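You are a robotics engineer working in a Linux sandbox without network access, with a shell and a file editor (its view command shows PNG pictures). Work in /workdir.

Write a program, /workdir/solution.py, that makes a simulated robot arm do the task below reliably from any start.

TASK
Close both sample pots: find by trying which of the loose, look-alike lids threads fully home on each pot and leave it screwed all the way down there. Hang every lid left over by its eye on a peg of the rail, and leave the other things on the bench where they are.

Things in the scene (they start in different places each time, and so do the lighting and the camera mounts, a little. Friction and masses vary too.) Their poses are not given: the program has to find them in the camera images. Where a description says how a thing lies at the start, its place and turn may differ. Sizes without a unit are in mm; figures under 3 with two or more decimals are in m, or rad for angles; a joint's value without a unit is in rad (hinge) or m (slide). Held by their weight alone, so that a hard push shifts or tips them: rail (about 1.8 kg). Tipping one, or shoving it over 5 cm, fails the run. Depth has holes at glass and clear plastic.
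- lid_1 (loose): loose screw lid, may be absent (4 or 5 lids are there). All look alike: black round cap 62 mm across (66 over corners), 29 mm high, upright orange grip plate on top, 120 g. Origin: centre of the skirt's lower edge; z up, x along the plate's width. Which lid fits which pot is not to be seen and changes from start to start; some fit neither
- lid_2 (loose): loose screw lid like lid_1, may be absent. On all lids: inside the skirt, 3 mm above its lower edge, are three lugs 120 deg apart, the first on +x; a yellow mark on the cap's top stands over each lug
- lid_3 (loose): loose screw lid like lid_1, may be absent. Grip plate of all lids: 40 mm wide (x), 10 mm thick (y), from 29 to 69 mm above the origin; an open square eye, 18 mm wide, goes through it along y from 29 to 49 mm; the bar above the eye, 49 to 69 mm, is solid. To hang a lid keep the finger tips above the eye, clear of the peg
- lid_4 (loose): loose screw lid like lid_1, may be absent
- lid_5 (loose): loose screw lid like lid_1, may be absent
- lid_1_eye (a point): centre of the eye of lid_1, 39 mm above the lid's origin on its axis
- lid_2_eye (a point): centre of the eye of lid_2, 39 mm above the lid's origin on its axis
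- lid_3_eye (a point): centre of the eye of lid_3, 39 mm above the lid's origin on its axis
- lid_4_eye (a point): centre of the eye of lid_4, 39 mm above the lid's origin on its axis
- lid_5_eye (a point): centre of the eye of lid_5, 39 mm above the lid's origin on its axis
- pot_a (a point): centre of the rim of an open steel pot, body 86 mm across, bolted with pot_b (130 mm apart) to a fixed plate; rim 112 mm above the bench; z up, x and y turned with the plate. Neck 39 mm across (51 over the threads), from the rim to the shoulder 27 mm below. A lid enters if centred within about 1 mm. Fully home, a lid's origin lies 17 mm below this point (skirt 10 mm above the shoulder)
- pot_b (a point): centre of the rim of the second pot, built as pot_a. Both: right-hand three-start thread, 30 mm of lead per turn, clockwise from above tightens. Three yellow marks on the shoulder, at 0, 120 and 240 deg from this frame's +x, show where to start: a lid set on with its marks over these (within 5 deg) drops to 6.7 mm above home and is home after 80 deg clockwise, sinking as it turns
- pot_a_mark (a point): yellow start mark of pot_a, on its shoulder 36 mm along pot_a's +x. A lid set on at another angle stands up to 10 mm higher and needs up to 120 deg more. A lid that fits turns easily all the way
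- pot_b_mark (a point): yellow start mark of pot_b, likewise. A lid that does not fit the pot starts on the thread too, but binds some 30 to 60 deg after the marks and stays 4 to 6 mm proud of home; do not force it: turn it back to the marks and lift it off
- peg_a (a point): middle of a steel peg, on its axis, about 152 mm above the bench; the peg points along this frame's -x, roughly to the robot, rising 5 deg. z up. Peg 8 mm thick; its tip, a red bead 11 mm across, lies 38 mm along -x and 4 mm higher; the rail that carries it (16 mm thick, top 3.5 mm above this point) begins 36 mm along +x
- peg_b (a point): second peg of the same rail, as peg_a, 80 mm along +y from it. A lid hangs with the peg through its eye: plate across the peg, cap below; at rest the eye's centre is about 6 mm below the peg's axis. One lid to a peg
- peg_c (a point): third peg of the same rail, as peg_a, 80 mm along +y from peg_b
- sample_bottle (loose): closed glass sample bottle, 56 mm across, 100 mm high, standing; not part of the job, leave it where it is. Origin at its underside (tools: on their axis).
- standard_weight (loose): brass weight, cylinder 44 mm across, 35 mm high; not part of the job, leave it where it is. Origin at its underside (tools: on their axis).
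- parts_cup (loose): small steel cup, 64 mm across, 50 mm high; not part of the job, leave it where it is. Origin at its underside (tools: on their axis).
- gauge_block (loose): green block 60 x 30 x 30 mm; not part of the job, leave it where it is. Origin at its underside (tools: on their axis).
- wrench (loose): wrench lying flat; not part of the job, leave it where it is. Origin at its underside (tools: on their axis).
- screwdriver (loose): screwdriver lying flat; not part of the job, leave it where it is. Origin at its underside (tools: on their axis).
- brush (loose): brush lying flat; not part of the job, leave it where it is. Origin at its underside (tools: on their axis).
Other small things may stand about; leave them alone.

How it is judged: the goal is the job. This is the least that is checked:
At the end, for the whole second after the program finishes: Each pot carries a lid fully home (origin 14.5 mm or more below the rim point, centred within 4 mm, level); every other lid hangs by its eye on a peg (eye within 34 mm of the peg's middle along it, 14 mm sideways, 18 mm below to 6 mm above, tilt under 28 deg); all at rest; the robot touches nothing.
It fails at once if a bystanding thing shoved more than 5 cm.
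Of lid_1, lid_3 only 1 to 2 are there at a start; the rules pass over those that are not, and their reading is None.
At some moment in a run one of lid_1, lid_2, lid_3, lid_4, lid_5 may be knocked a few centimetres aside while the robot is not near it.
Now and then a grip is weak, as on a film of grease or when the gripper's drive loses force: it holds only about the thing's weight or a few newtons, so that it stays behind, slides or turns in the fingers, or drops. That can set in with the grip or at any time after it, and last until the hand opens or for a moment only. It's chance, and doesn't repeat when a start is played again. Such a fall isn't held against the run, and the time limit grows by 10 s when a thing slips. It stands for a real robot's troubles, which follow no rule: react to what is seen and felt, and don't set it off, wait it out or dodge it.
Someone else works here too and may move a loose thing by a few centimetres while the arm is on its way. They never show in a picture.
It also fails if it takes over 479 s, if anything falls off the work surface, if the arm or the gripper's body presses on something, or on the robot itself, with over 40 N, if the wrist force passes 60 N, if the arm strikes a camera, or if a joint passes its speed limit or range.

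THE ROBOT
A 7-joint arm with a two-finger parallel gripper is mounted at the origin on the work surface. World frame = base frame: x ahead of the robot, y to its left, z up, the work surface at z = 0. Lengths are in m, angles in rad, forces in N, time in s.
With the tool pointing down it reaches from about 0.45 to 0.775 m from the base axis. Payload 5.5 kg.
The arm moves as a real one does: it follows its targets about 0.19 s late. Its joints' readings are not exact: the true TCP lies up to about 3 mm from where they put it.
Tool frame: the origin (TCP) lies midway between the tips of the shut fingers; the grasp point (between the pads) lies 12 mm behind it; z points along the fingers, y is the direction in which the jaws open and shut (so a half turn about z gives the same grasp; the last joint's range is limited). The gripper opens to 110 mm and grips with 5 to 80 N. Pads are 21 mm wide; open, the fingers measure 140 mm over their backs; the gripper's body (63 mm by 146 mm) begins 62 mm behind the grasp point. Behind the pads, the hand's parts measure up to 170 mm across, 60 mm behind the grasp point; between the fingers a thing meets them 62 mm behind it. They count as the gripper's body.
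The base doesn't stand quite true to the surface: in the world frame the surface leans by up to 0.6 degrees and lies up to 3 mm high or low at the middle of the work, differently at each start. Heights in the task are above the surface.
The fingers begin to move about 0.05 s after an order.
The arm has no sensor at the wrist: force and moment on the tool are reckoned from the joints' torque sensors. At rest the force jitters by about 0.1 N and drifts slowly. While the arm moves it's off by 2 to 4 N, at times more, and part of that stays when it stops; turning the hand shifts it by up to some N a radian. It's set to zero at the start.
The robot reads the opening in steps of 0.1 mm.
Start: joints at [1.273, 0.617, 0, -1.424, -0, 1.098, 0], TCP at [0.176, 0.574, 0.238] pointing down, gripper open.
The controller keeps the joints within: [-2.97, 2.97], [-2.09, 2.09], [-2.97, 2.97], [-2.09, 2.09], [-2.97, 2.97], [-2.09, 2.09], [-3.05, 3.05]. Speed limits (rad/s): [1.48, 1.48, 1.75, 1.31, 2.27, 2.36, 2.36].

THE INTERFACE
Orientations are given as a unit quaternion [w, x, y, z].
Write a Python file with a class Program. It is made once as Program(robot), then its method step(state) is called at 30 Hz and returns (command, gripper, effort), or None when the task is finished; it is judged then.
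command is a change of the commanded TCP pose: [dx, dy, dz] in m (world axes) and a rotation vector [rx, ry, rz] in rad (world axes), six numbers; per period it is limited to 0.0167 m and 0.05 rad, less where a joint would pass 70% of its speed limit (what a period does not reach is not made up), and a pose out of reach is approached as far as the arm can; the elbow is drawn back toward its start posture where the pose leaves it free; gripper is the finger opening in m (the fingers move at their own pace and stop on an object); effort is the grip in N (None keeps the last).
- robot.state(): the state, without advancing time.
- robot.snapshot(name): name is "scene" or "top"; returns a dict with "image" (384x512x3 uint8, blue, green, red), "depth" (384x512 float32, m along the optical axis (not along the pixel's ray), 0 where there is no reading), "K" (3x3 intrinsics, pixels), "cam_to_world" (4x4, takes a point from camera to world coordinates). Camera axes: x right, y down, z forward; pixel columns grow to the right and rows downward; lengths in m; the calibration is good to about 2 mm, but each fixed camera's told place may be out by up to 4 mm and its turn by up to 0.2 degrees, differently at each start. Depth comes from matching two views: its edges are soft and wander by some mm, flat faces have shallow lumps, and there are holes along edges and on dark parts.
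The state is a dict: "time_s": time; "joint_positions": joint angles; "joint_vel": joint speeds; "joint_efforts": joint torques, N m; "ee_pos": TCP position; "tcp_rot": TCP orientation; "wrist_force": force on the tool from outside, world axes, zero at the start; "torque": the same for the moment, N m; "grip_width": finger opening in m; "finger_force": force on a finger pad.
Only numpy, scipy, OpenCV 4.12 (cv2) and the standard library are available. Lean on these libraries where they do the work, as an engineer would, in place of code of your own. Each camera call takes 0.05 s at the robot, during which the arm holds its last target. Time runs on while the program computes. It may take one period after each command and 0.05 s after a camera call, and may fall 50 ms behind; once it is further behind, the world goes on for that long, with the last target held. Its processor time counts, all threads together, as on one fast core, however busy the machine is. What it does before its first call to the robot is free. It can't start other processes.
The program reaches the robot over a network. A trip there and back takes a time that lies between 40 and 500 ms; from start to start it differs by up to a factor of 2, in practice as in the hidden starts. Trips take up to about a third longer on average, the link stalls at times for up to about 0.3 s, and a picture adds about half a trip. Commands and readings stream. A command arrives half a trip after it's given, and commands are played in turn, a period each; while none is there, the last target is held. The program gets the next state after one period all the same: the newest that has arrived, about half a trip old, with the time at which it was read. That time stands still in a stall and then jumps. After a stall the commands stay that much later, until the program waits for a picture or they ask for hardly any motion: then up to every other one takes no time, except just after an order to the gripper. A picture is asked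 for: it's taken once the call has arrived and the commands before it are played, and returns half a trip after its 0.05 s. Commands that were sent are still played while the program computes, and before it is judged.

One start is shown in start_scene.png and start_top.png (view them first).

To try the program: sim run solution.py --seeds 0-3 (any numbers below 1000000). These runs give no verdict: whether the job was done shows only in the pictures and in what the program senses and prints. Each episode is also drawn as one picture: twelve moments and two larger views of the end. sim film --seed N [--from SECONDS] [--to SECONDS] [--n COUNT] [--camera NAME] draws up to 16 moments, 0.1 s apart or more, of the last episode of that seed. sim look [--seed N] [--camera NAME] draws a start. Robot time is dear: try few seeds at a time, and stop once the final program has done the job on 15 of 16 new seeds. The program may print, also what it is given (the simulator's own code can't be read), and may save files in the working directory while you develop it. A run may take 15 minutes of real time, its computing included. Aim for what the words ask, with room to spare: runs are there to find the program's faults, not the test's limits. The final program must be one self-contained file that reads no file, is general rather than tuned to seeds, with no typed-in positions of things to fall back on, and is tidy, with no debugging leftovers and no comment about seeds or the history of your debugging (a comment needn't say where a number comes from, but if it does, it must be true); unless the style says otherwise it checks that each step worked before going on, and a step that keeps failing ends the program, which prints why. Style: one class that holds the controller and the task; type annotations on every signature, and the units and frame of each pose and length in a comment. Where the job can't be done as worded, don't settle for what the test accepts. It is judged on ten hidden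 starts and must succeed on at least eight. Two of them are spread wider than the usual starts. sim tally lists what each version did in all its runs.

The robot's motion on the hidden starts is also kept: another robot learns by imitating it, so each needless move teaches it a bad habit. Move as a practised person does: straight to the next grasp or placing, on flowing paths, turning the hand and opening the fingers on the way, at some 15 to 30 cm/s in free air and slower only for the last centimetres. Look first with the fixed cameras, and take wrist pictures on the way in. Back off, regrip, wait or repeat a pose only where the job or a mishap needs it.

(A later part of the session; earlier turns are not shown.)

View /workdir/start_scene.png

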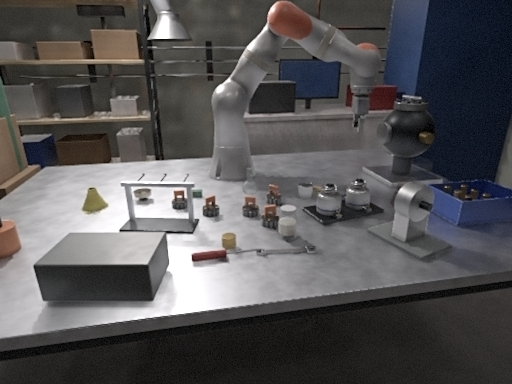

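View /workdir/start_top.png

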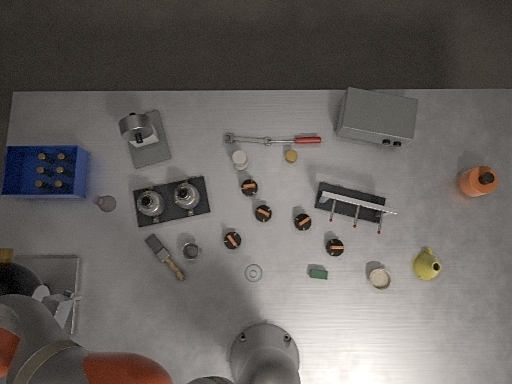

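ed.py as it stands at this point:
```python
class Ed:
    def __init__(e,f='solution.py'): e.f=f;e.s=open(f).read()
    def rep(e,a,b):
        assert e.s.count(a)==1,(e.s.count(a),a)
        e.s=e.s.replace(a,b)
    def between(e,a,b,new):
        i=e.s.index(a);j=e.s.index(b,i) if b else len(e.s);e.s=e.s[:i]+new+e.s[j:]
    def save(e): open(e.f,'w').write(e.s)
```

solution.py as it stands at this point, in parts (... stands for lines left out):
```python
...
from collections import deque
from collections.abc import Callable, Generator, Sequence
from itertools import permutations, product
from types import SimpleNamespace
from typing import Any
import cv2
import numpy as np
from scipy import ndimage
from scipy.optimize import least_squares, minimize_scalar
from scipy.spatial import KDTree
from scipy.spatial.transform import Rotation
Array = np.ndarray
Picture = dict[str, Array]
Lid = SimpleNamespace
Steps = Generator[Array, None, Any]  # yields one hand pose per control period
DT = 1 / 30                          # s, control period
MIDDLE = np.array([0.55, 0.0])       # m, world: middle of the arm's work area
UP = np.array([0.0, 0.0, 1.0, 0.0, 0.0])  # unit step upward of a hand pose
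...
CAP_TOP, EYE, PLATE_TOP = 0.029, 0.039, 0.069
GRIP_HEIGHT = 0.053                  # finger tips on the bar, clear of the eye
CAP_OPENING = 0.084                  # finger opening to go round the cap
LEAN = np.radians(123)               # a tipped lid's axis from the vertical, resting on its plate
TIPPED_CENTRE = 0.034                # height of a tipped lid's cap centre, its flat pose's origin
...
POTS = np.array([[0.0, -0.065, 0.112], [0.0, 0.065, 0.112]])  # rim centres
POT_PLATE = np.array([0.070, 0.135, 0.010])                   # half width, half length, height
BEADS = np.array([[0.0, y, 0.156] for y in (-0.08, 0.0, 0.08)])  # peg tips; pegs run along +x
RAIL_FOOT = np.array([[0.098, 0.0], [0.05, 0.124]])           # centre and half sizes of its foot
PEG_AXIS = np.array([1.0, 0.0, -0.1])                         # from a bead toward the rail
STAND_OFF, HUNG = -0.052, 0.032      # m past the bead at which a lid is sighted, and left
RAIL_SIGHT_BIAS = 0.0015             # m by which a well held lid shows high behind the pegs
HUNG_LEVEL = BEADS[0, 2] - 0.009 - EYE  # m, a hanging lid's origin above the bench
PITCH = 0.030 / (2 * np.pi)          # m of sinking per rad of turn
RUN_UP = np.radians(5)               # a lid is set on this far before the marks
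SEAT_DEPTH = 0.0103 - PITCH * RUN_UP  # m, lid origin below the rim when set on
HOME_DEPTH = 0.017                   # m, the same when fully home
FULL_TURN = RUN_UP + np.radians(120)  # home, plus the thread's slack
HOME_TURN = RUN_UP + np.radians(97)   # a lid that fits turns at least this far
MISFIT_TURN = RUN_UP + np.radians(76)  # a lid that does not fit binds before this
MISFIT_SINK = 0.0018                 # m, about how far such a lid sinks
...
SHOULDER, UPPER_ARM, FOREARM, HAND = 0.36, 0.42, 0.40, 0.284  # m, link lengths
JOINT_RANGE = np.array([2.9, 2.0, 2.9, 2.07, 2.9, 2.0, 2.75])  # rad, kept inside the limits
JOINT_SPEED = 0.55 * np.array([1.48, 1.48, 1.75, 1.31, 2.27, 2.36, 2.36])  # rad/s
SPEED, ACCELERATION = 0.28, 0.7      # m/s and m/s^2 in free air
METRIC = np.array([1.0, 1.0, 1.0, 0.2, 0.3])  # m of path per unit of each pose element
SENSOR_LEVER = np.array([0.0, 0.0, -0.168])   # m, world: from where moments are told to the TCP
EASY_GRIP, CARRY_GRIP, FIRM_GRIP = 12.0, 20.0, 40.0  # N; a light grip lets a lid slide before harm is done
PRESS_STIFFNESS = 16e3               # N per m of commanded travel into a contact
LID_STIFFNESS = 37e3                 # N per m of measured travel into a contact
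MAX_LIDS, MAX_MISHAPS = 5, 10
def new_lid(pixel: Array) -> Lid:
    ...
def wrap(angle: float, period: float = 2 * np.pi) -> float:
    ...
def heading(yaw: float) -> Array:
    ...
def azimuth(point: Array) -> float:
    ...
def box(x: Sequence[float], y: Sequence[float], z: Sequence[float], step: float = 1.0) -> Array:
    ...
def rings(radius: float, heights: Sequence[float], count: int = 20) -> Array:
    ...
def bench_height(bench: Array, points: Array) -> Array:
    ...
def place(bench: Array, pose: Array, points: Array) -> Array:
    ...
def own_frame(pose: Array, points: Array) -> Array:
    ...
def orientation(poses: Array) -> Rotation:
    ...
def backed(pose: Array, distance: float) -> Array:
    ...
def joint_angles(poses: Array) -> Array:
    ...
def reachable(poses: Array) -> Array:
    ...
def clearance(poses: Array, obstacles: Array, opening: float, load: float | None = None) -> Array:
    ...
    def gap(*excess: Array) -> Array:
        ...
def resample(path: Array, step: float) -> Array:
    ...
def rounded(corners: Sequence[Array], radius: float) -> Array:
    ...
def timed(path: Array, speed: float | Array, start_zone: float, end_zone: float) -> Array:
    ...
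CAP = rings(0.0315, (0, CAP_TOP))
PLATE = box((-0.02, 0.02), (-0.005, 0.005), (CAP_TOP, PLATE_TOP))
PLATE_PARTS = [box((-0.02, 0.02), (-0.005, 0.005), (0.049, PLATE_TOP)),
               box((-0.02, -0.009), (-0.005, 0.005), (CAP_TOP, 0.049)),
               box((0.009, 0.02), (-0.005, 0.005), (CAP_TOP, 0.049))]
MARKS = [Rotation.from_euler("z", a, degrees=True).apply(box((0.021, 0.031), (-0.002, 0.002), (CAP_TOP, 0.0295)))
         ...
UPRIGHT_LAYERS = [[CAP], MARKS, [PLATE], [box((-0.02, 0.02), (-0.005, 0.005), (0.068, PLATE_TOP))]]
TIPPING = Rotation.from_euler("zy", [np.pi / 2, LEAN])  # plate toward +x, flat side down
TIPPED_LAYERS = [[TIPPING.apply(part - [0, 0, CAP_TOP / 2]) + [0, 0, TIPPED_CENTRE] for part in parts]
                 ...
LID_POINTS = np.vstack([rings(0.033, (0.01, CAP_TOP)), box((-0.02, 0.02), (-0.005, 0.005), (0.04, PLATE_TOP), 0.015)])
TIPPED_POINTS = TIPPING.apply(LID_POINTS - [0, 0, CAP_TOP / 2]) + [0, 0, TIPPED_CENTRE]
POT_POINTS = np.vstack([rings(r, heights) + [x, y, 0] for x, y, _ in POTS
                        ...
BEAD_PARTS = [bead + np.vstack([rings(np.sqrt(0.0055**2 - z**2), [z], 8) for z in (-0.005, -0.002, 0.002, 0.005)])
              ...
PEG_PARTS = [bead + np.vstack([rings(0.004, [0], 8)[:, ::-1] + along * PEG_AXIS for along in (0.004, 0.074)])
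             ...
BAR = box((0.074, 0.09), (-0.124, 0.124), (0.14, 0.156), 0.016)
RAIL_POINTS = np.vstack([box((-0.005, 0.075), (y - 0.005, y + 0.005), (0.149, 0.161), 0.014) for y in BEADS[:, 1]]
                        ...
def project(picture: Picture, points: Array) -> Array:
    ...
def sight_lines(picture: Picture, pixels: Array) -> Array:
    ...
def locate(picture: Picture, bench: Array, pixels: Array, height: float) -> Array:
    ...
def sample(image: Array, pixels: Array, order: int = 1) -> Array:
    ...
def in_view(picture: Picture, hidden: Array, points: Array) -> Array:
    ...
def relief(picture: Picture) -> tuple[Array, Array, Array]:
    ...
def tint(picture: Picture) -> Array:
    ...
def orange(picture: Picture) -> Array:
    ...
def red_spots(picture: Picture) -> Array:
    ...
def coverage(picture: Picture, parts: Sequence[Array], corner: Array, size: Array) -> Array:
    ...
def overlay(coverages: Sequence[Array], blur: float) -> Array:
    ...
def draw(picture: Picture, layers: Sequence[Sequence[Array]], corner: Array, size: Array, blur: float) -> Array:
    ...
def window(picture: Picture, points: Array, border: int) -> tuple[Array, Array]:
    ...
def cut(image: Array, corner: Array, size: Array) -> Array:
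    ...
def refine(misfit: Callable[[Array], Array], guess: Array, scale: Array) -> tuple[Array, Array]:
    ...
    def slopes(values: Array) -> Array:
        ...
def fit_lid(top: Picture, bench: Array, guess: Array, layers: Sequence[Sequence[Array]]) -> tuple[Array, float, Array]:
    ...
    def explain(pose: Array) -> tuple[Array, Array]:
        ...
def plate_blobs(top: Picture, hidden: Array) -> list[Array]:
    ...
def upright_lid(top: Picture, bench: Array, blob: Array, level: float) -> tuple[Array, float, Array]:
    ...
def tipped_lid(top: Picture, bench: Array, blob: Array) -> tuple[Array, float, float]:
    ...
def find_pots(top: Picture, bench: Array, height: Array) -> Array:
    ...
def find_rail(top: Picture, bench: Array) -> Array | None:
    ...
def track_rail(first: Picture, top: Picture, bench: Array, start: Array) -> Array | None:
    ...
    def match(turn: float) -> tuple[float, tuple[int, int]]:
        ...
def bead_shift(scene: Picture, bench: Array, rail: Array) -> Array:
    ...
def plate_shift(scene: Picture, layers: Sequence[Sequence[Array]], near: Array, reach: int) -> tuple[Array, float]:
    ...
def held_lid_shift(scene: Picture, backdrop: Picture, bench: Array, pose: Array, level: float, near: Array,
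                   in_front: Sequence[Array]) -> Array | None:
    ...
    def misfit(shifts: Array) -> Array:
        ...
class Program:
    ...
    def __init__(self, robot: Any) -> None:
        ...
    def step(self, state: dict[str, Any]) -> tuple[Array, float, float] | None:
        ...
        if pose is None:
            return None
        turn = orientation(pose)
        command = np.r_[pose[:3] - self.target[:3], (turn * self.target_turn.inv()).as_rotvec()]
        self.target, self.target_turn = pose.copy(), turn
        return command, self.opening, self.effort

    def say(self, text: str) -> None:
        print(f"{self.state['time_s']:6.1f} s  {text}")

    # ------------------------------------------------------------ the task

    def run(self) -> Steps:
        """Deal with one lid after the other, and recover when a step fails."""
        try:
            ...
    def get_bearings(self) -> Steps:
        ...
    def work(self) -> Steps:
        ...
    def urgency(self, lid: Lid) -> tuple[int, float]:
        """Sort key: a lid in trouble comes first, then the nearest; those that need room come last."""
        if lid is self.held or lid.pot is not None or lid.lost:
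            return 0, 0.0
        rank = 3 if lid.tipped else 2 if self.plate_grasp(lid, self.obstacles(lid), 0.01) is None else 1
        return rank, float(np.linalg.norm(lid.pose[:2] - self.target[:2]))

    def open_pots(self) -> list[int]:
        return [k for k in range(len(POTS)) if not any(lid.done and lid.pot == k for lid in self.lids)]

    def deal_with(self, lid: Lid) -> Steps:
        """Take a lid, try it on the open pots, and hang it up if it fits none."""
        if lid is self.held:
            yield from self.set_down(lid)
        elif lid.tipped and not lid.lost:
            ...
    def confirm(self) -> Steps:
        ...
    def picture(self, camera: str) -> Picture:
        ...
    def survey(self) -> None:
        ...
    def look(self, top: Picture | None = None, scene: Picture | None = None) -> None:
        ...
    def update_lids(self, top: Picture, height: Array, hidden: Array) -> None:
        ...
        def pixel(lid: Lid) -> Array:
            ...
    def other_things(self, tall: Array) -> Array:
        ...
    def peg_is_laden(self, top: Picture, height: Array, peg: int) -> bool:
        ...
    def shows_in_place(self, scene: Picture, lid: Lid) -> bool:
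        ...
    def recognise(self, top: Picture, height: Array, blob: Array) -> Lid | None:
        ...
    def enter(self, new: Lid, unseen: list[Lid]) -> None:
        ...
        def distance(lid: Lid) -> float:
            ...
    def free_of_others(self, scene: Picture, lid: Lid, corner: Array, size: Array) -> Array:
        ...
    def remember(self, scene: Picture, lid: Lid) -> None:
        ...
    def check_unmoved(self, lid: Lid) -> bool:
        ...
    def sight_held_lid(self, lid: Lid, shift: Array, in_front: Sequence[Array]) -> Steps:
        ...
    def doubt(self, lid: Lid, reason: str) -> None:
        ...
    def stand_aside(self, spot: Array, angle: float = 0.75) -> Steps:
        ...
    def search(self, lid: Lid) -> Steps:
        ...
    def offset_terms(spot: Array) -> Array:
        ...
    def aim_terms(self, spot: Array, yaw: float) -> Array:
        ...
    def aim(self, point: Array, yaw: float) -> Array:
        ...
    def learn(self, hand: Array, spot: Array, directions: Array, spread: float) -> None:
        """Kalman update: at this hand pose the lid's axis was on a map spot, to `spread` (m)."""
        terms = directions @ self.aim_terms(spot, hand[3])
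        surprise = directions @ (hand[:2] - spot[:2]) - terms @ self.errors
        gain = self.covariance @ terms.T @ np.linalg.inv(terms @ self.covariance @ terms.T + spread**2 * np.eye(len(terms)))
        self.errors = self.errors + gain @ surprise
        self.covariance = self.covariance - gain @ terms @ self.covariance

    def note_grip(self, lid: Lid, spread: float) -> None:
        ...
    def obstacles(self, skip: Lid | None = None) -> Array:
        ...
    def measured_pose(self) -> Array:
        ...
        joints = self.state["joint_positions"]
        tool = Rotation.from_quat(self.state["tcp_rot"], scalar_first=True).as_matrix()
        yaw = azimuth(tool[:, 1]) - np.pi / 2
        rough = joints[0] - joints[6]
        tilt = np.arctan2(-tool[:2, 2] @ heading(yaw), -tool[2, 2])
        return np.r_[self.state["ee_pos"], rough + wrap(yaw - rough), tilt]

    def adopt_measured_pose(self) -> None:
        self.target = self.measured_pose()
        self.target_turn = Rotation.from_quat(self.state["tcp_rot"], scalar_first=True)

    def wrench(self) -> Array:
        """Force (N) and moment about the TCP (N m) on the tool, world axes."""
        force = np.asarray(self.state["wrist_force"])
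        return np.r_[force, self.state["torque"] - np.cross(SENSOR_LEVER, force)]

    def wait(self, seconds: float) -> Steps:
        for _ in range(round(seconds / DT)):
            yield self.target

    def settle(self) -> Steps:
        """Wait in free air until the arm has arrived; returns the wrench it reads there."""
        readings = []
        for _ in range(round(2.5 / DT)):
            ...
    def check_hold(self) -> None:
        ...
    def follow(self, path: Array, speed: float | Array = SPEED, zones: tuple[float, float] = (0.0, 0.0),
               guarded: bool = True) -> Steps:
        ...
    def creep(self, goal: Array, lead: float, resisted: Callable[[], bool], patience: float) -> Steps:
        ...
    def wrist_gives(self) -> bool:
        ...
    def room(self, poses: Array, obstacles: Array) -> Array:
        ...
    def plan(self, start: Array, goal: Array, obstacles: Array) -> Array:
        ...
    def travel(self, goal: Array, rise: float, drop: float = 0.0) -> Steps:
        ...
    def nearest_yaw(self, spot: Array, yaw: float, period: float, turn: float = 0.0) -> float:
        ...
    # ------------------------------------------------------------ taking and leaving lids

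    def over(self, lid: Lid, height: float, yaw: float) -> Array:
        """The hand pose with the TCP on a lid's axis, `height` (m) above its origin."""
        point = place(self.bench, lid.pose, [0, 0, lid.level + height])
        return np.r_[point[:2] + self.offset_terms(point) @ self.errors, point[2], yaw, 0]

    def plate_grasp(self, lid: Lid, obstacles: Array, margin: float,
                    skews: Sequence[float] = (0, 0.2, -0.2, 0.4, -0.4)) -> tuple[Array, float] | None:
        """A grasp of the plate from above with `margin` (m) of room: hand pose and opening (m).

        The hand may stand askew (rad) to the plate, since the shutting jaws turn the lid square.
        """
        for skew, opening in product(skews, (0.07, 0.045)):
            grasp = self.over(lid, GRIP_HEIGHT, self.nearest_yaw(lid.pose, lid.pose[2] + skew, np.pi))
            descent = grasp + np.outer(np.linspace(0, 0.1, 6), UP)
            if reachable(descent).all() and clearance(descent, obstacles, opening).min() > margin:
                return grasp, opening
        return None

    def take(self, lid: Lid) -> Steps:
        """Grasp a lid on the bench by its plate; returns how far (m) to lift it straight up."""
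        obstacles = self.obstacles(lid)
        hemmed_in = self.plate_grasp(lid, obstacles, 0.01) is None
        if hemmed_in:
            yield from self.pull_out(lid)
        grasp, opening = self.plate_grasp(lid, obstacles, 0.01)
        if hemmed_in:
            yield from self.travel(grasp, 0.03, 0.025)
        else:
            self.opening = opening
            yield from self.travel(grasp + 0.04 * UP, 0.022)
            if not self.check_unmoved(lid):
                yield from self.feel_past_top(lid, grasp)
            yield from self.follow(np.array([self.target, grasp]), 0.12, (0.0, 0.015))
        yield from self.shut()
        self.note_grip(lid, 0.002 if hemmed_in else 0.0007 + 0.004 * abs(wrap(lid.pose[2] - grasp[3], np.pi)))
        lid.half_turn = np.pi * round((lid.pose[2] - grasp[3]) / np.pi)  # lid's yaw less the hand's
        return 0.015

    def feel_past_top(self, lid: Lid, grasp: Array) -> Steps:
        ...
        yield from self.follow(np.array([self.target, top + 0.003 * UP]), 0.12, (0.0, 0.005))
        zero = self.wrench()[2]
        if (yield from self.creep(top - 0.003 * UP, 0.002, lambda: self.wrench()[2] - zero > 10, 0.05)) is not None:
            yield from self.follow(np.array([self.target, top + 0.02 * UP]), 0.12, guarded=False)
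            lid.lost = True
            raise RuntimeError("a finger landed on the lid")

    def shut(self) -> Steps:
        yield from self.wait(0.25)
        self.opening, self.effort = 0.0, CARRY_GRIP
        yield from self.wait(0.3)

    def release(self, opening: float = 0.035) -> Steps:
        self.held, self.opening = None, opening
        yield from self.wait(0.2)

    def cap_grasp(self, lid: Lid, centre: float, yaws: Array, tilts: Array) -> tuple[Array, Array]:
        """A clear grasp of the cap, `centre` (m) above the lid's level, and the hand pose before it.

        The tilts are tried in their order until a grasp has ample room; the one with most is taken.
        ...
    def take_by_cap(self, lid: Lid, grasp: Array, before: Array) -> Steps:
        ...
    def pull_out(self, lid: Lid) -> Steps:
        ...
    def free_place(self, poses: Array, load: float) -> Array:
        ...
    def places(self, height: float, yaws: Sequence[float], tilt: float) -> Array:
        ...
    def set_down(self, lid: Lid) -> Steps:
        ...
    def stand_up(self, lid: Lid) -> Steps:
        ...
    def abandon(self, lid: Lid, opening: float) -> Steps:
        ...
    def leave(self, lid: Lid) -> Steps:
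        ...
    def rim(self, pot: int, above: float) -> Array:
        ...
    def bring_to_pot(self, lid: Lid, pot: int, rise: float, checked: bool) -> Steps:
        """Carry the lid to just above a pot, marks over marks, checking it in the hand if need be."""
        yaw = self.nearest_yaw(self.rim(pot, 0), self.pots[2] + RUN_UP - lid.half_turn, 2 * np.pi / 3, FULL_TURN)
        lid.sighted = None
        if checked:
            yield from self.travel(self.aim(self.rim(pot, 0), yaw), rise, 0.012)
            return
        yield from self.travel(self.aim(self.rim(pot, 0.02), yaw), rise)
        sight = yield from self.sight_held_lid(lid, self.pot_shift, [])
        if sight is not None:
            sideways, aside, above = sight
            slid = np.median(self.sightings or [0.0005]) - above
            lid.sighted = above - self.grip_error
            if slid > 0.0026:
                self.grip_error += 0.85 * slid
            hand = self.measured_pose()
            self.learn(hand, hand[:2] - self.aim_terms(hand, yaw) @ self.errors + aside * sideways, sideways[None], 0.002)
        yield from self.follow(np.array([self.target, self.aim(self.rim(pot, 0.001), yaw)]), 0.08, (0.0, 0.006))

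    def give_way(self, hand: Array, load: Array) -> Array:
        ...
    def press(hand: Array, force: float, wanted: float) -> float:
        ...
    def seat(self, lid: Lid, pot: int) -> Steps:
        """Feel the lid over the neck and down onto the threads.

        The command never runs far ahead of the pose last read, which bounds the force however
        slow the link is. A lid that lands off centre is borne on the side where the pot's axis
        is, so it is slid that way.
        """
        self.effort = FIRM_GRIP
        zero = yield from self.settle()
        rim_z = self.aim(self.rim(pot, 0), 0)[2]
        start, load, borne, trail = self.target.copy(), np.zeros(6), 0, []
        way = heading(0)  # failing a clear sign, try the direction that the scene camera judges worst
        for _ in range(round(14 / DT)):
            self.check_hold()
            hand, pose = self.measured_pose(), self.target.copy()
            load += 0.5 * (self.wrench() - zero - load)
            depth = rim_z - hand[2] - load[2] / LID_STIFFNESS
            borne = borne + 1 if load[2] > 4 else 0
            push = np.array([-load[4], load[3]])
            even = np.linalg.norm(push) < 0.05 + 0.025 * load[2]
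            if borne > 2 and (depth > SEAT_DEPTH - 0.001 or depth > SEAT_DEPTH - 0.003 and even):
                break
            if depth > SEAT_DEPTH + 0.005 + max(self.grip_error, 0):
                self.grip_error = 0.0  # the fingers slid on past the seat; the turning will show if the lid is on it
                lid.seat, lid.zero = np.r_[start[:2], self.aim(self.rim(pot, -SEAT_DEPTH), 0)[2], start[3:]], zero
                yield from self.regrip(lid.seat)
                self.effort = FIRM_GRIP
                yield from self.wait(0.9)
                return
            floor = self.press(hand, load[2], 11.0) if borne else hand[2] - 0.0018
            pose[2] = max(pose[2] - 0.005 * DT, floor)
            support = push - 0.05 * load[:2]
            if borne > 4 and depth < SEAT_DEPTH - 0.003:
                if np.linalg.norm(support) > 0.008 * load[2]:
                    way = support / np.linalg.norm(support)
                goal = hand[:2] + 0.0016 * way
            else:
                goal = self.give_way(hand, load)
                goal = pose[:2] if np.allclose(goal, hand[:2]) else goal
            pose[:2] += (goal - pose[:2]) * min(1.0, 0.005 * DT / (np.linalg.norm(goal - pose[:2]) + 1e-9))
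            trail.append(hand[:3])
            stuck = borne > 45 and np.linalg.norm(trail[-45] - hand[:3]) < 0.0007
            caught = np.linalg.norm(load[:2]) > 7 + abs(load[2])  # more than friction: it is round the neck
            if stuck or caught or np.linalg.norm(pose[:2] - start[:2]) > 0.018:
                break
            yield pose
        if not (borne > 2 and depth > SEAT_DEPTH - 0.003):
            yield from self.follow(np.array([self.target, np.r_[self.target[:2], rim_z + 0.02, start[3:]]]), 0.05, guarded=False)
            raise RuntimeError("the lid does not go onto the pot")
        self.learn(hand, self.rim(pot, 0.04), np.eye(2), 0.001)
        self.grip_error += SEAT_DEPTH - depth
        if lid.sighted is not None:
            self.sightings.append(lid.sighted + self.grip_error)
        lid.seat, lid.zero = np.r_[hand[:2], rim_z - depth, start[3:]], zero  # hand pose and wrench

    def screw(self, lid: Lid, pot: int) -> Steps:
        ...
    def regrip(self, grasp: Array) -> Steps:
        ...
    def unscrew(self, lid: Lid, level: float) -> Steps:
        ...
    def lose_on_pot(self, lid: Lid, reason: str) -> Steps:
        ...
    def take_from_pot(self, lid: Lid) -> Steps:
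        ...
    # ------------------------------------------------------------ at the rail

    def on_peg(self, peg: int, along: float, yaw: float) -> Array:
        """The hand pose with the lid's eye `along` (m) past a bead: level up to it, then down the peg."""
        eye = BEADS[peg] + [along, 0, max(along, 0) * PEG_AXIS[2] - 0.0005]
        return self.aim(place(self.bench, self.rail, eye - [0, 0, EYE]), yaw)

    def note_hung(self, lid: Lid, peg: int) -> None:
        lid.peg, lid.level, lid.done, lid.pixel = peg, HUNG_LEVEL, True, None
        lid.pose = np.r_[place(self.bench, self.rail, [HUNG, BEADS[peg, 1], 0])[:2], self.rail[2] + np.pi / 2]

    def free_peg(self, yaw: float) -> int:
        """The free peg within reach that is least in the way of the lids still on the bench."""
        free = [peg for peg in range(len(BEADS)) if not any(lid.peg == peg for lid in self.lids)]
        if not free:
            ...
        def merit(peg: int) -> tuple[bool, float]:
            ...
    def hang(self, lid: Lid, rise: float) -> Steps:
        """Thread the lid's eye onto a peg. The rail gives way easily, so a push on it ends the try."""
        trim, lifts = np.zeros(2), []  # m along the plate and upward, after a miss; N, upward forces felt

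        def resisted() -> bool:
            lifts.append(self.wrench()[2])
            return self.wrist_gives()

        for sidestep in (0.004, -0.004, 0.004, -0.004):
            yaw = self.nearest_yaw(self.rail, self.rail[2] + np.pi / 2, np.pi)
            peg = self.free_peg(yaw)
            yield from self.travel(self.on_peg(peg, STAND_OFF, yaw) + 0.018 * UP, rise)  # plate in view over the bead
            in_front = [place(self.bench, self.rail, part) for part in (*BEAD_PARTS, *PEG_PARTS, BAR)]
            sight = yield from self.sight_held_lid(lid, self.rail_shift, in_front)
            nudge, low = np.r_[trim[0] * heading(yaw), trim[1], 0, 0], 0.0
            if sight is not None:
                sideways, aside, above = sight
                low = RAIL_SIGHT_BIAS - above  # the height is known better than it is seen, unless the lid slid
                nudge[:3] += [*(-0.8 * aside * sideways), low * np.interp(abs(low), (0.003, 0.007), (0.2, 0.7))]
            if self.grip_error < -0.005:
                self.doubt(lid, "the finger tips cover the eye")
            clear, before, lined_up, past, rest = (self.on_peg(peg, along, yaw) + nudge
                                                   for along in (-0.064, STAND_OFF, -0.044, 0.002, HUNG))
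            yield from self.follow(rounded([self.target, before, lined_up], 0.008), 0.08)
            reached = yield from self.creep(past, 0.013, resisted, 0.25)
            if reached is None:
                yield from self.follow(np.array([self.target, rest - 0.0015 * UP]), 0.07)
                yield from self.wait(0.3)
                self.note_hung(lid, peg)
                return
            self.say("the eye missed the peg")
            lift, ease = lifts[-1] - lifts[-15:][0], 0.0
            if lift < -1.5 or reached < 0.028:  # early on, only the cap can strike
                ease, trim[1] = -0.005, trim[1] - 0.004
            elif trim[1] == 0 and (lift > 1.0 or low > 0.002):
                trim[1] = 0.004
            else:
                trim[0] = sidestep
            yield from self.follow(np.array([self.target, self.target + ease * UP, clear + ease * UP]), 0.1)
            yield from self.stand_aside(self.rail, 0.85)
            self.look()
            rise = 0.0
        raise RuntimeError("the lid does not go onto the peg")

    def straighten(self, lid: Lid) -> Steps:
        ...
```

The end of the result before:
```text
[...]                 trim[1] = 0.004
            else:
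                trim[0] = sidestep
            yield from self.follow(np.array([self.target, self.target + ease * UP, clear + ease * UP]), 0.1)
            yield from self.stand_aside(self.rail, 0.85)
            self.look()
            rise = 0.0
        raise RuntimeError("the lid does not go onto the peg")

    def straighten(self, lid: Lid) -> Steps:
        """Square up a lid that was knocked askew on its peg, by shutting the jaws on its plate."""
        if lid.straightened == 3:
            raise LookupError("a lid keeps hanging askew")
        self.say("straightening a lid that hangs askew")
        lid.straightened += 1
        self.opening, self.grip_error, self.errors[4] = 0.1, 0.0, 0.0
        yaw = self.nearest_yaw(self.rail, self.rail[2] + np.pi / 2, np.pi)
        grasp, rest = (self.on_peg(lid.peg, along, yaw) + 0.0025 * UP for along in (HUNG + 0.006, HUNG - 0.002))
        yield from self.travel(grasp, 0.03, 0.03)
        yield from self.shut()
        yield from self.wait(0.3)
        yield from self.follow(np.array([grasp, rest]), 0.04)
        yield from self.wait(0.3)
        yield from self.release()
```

```bash
cd /workdir && cat > p14.py <<'EOF'
from ed import Ed
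e=Ed()
e.rep('''        gain = self.covariance @ terms.T @ np.linalg.inv(terms @ self.covariance @ terms.T + spread**2 * np.eye(len(terms)))
''','''        expected = terms @ self.covariance @ terms.T + spread**2 * np.eye(len(terms))
        gain = self.covariance @ terms.T @ np.linalg.inv(expected)
''')
e.rep('''            self.learn(hand, hand[:2] - self.aim_terms(hand, yaw) @ self.errors + aside * sideways, sideways[None], 0.002)
''','''            axis = hand[:2] - self.aim_terms(hand, yaw) @ self.errors + aside * sideways
            self.learn(hand, axis, sideways[None], 0.002)
''')
e.rep('''            yield from self.follow(np.array([self.target, np.r_[self.target[:2], rim_z + 0.02, start[3:]]]), 0.05, guarded=False)
''','''            above = np.r_[self.target[:2], rim_z + 0.02, start[3:]]
            yield from self.follow(np.array([self.target, above]), 0.05, guarded=False)
''')
e.rep('''    def plate_grasp(self, lid: Lid, obstacles: Array, margin: float,
                    skews: Sequence[float] = (0, 0.2, -0.2, 0.4, -0.4)) -> tuple[Array, float] | None:''','''    def plate_grasp(self, lid: Lid, obstacles: Array, margin: float) -> tuple[Array, float] | None:''')
e.rep("product(skews, (0.07, 0.045))","product((0, 0.2, -0.2, 0.4, -0.4), (0.07, 0.045))")
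e.rep('''    def say(self, text: str) -> None:
''','''    def say(self, text: str) -> None:
        """Print a line of the log, with the time."""
''')
e.rep('''    def open_pots(self) -> list[int]:
''','''    def open_pots(self) -> list[int]:
        """The pots that have no lid screwed home yet."""
''')
e.rep('''    def adopt_measured_pose(self) -> None:
''','''    def adopt_measured_pose(self) -> None:
        """Count further commands from where the hand is."""
''')
e.rep('''    def wait(self, seconds: float) -> Steps:
''','''    def wait(self, seconds: float) -> Steps:
        """Hold the commanded pose."""
''')
e.rep('''    def shut(self) -> Steps:
''','''    def shut(self) -> Steps:
        """Let the arm arrive, then close the fingers."""
''')
e.rep('''    def release(self, opening: float = 0.035) -> Steps:
''','''    def release(self, opening: float = 0.035) -> Steps:
        """Let go, opening the fingers this far (m)."""
''')
e.rep('''    def note_hung(self, lid: Lid, peg: int) -> None:
''','''    def note_hung(self, lid: Lid, peg: int) -> None:
        """Record a lid as hanging on a peg."""
''')
e.rep('''"""Carry the lid to just above a pot, marks over marks, checking it in the hand if need be."""''','''"""Lift the lid by `rise` (m), carry it over a pot, marks over marks, and if need be check it in the hand."""''')
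e.rep('''"""Thread the lid's eye onto a peg. The rail gives way easily, so a push on it ends the try."""''','''"""Lift the lid by `rise` (m) and thread its eye onto a peg; a push on the loose rail ends a try."""''')
e.rep('''        grasp, opening = self.plate_grasp(lid, obstacles, 0.01)
        if hemmed_in:
''','''        grasp, opening = self.plate_grasp(lid, obstacles, 0.01)  # pull_out has made room for one
        if hemmed_in:
''')
e.save()
EOF
python3 p14.py && awk 'length>120{print FILENAME": "FNR}' solution.py; python3 -c "import ast;ast.parse(open('solution.py').read())"; cp solution.py final_a.py; time sim run solution.py --seeds 20-23
```

```text
seed 20: ran (121.37 s, 1.49 s of it while the program computed)
  peaks (forces smoothed over 0.04 s; joint_speed as a share of its limit): {'wrist_N': 26.83, 'joint_speed': 0.44}; upsets: ['lid_1 was moved 26 mm at 4.5 s']
  printed:
       0.8 s  5 lids found
      16.2 s  the lid does not fit pot 0
      26.2 s  pot 1 is closed
      26.8 s  a lid is 26 mm from where it was
      41.8 s  the lid does not fit pot 0
      50.5 s  the lid hangs on peg 0
      66.8 s  the lid does not fit pot 0
      75.1 s  the lid hangs on peg 1
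      89.8 s  the grip slipped, taking the lid again
      92.9 s  the lid does not fit pot 0
     100.5 s  the lid hangs on peg 2
     117.6 s  pot 0 is closed
     119.9 s  done: both pots are closed and the other lids hang on the rail
seed 21: ran (103.48 s, 1.25 s of it while the program computed)
  peaks (forces smoothed over 0.04 s; joint_speed as a share of its limit): {'wrist_N': 27.54, 'joint_speed': 0.51}; upsets: ['lid_1 knocked at 47.5 s']
  printed:
       1.0 s  4 lids found
      19.6 s  pot 0 is closed
      35.8 s  the lid does not fit pot 1
      44.7 s  the lid hangs on peg 0
      62.6 s  the lid does not fit pot 1
      71.4 s  the lid hangs on peg 1
      90.4 s  pot 1 is closed
      93.8 s  the rail has shifted
      93.8 s  straightening a lid that hangs askew
     102.0 s  done: both pots are closed and the other lids hang on the rail
seed 22: ran (86.61 s, 1.02 s of it while the program computed)
  peaks (forces smoothed over 0.04 s; joint_speed as a share of its limit): {'wrist_N': 23.93, 'joint_speed': 0.5}
  printed:
       0.7 s  4 lids found
      15.5 s  the lid does not fit pot 0
      23.3 s  the lid does not fit pot 1
      30.9 s  the lid hangs on peg 0
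      45.6 s  the lid does not fit pot 0
      55.2 s  pot 1 is closed
      71.3 s  pot 0 is closed
      82.9 s  the lid hangs on peg 1
      85.2 s  done: both pots are closed and the other lids hang on the rail
seed 23: ran (137.21 s, 1.79 s of it while the program computed)
  peaks (forces smoothed over 0.04 s; joint_speed as a share of its limit): {'wrist_N': 31.53, 'joint_speed': 0.53}; upsets: ['lid_2 was moved 27 mm at 4.5 s', 'lid_5 knocked at 39.7 s']
  printed:
       1.0 s  4 lids found
      18.0 s  the lid does not fit pot 0
      26.9 s  the lid does not fit pot 1
      35.5 s  the lid hangs on peg 0
      36.3 s  a lid is 27 mm from where it was
      43.5 s  mishap: the lid is not in the hand
      46.3 s  the rail has shifted
      63.3 s  the lid does not fit pot 0
      73.7 s  the lid does not fit pot 1
      81.2 s  the eye missed the peg
      92.9 s  the lid hangs on peg 1
     111.0 s  pot 0 is closed
     133.1 s  pot 1 is closed
     135.7 s  done: both pots are closed and the other lids hang on the rail
seed 20 drawn, picture: /workdir/pics/film_53_20.png
seed 21 drawn, picture: /workdir/pics/film_53_21.png
seed 22 drawn, picture: /workdir/pics/film_53_22.png
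seed 23 drawn, picture: /workdir/pics/film_53_23.png
4 run

real	4m30.600s
user	0m0.046s
sys	0m0.001s
```

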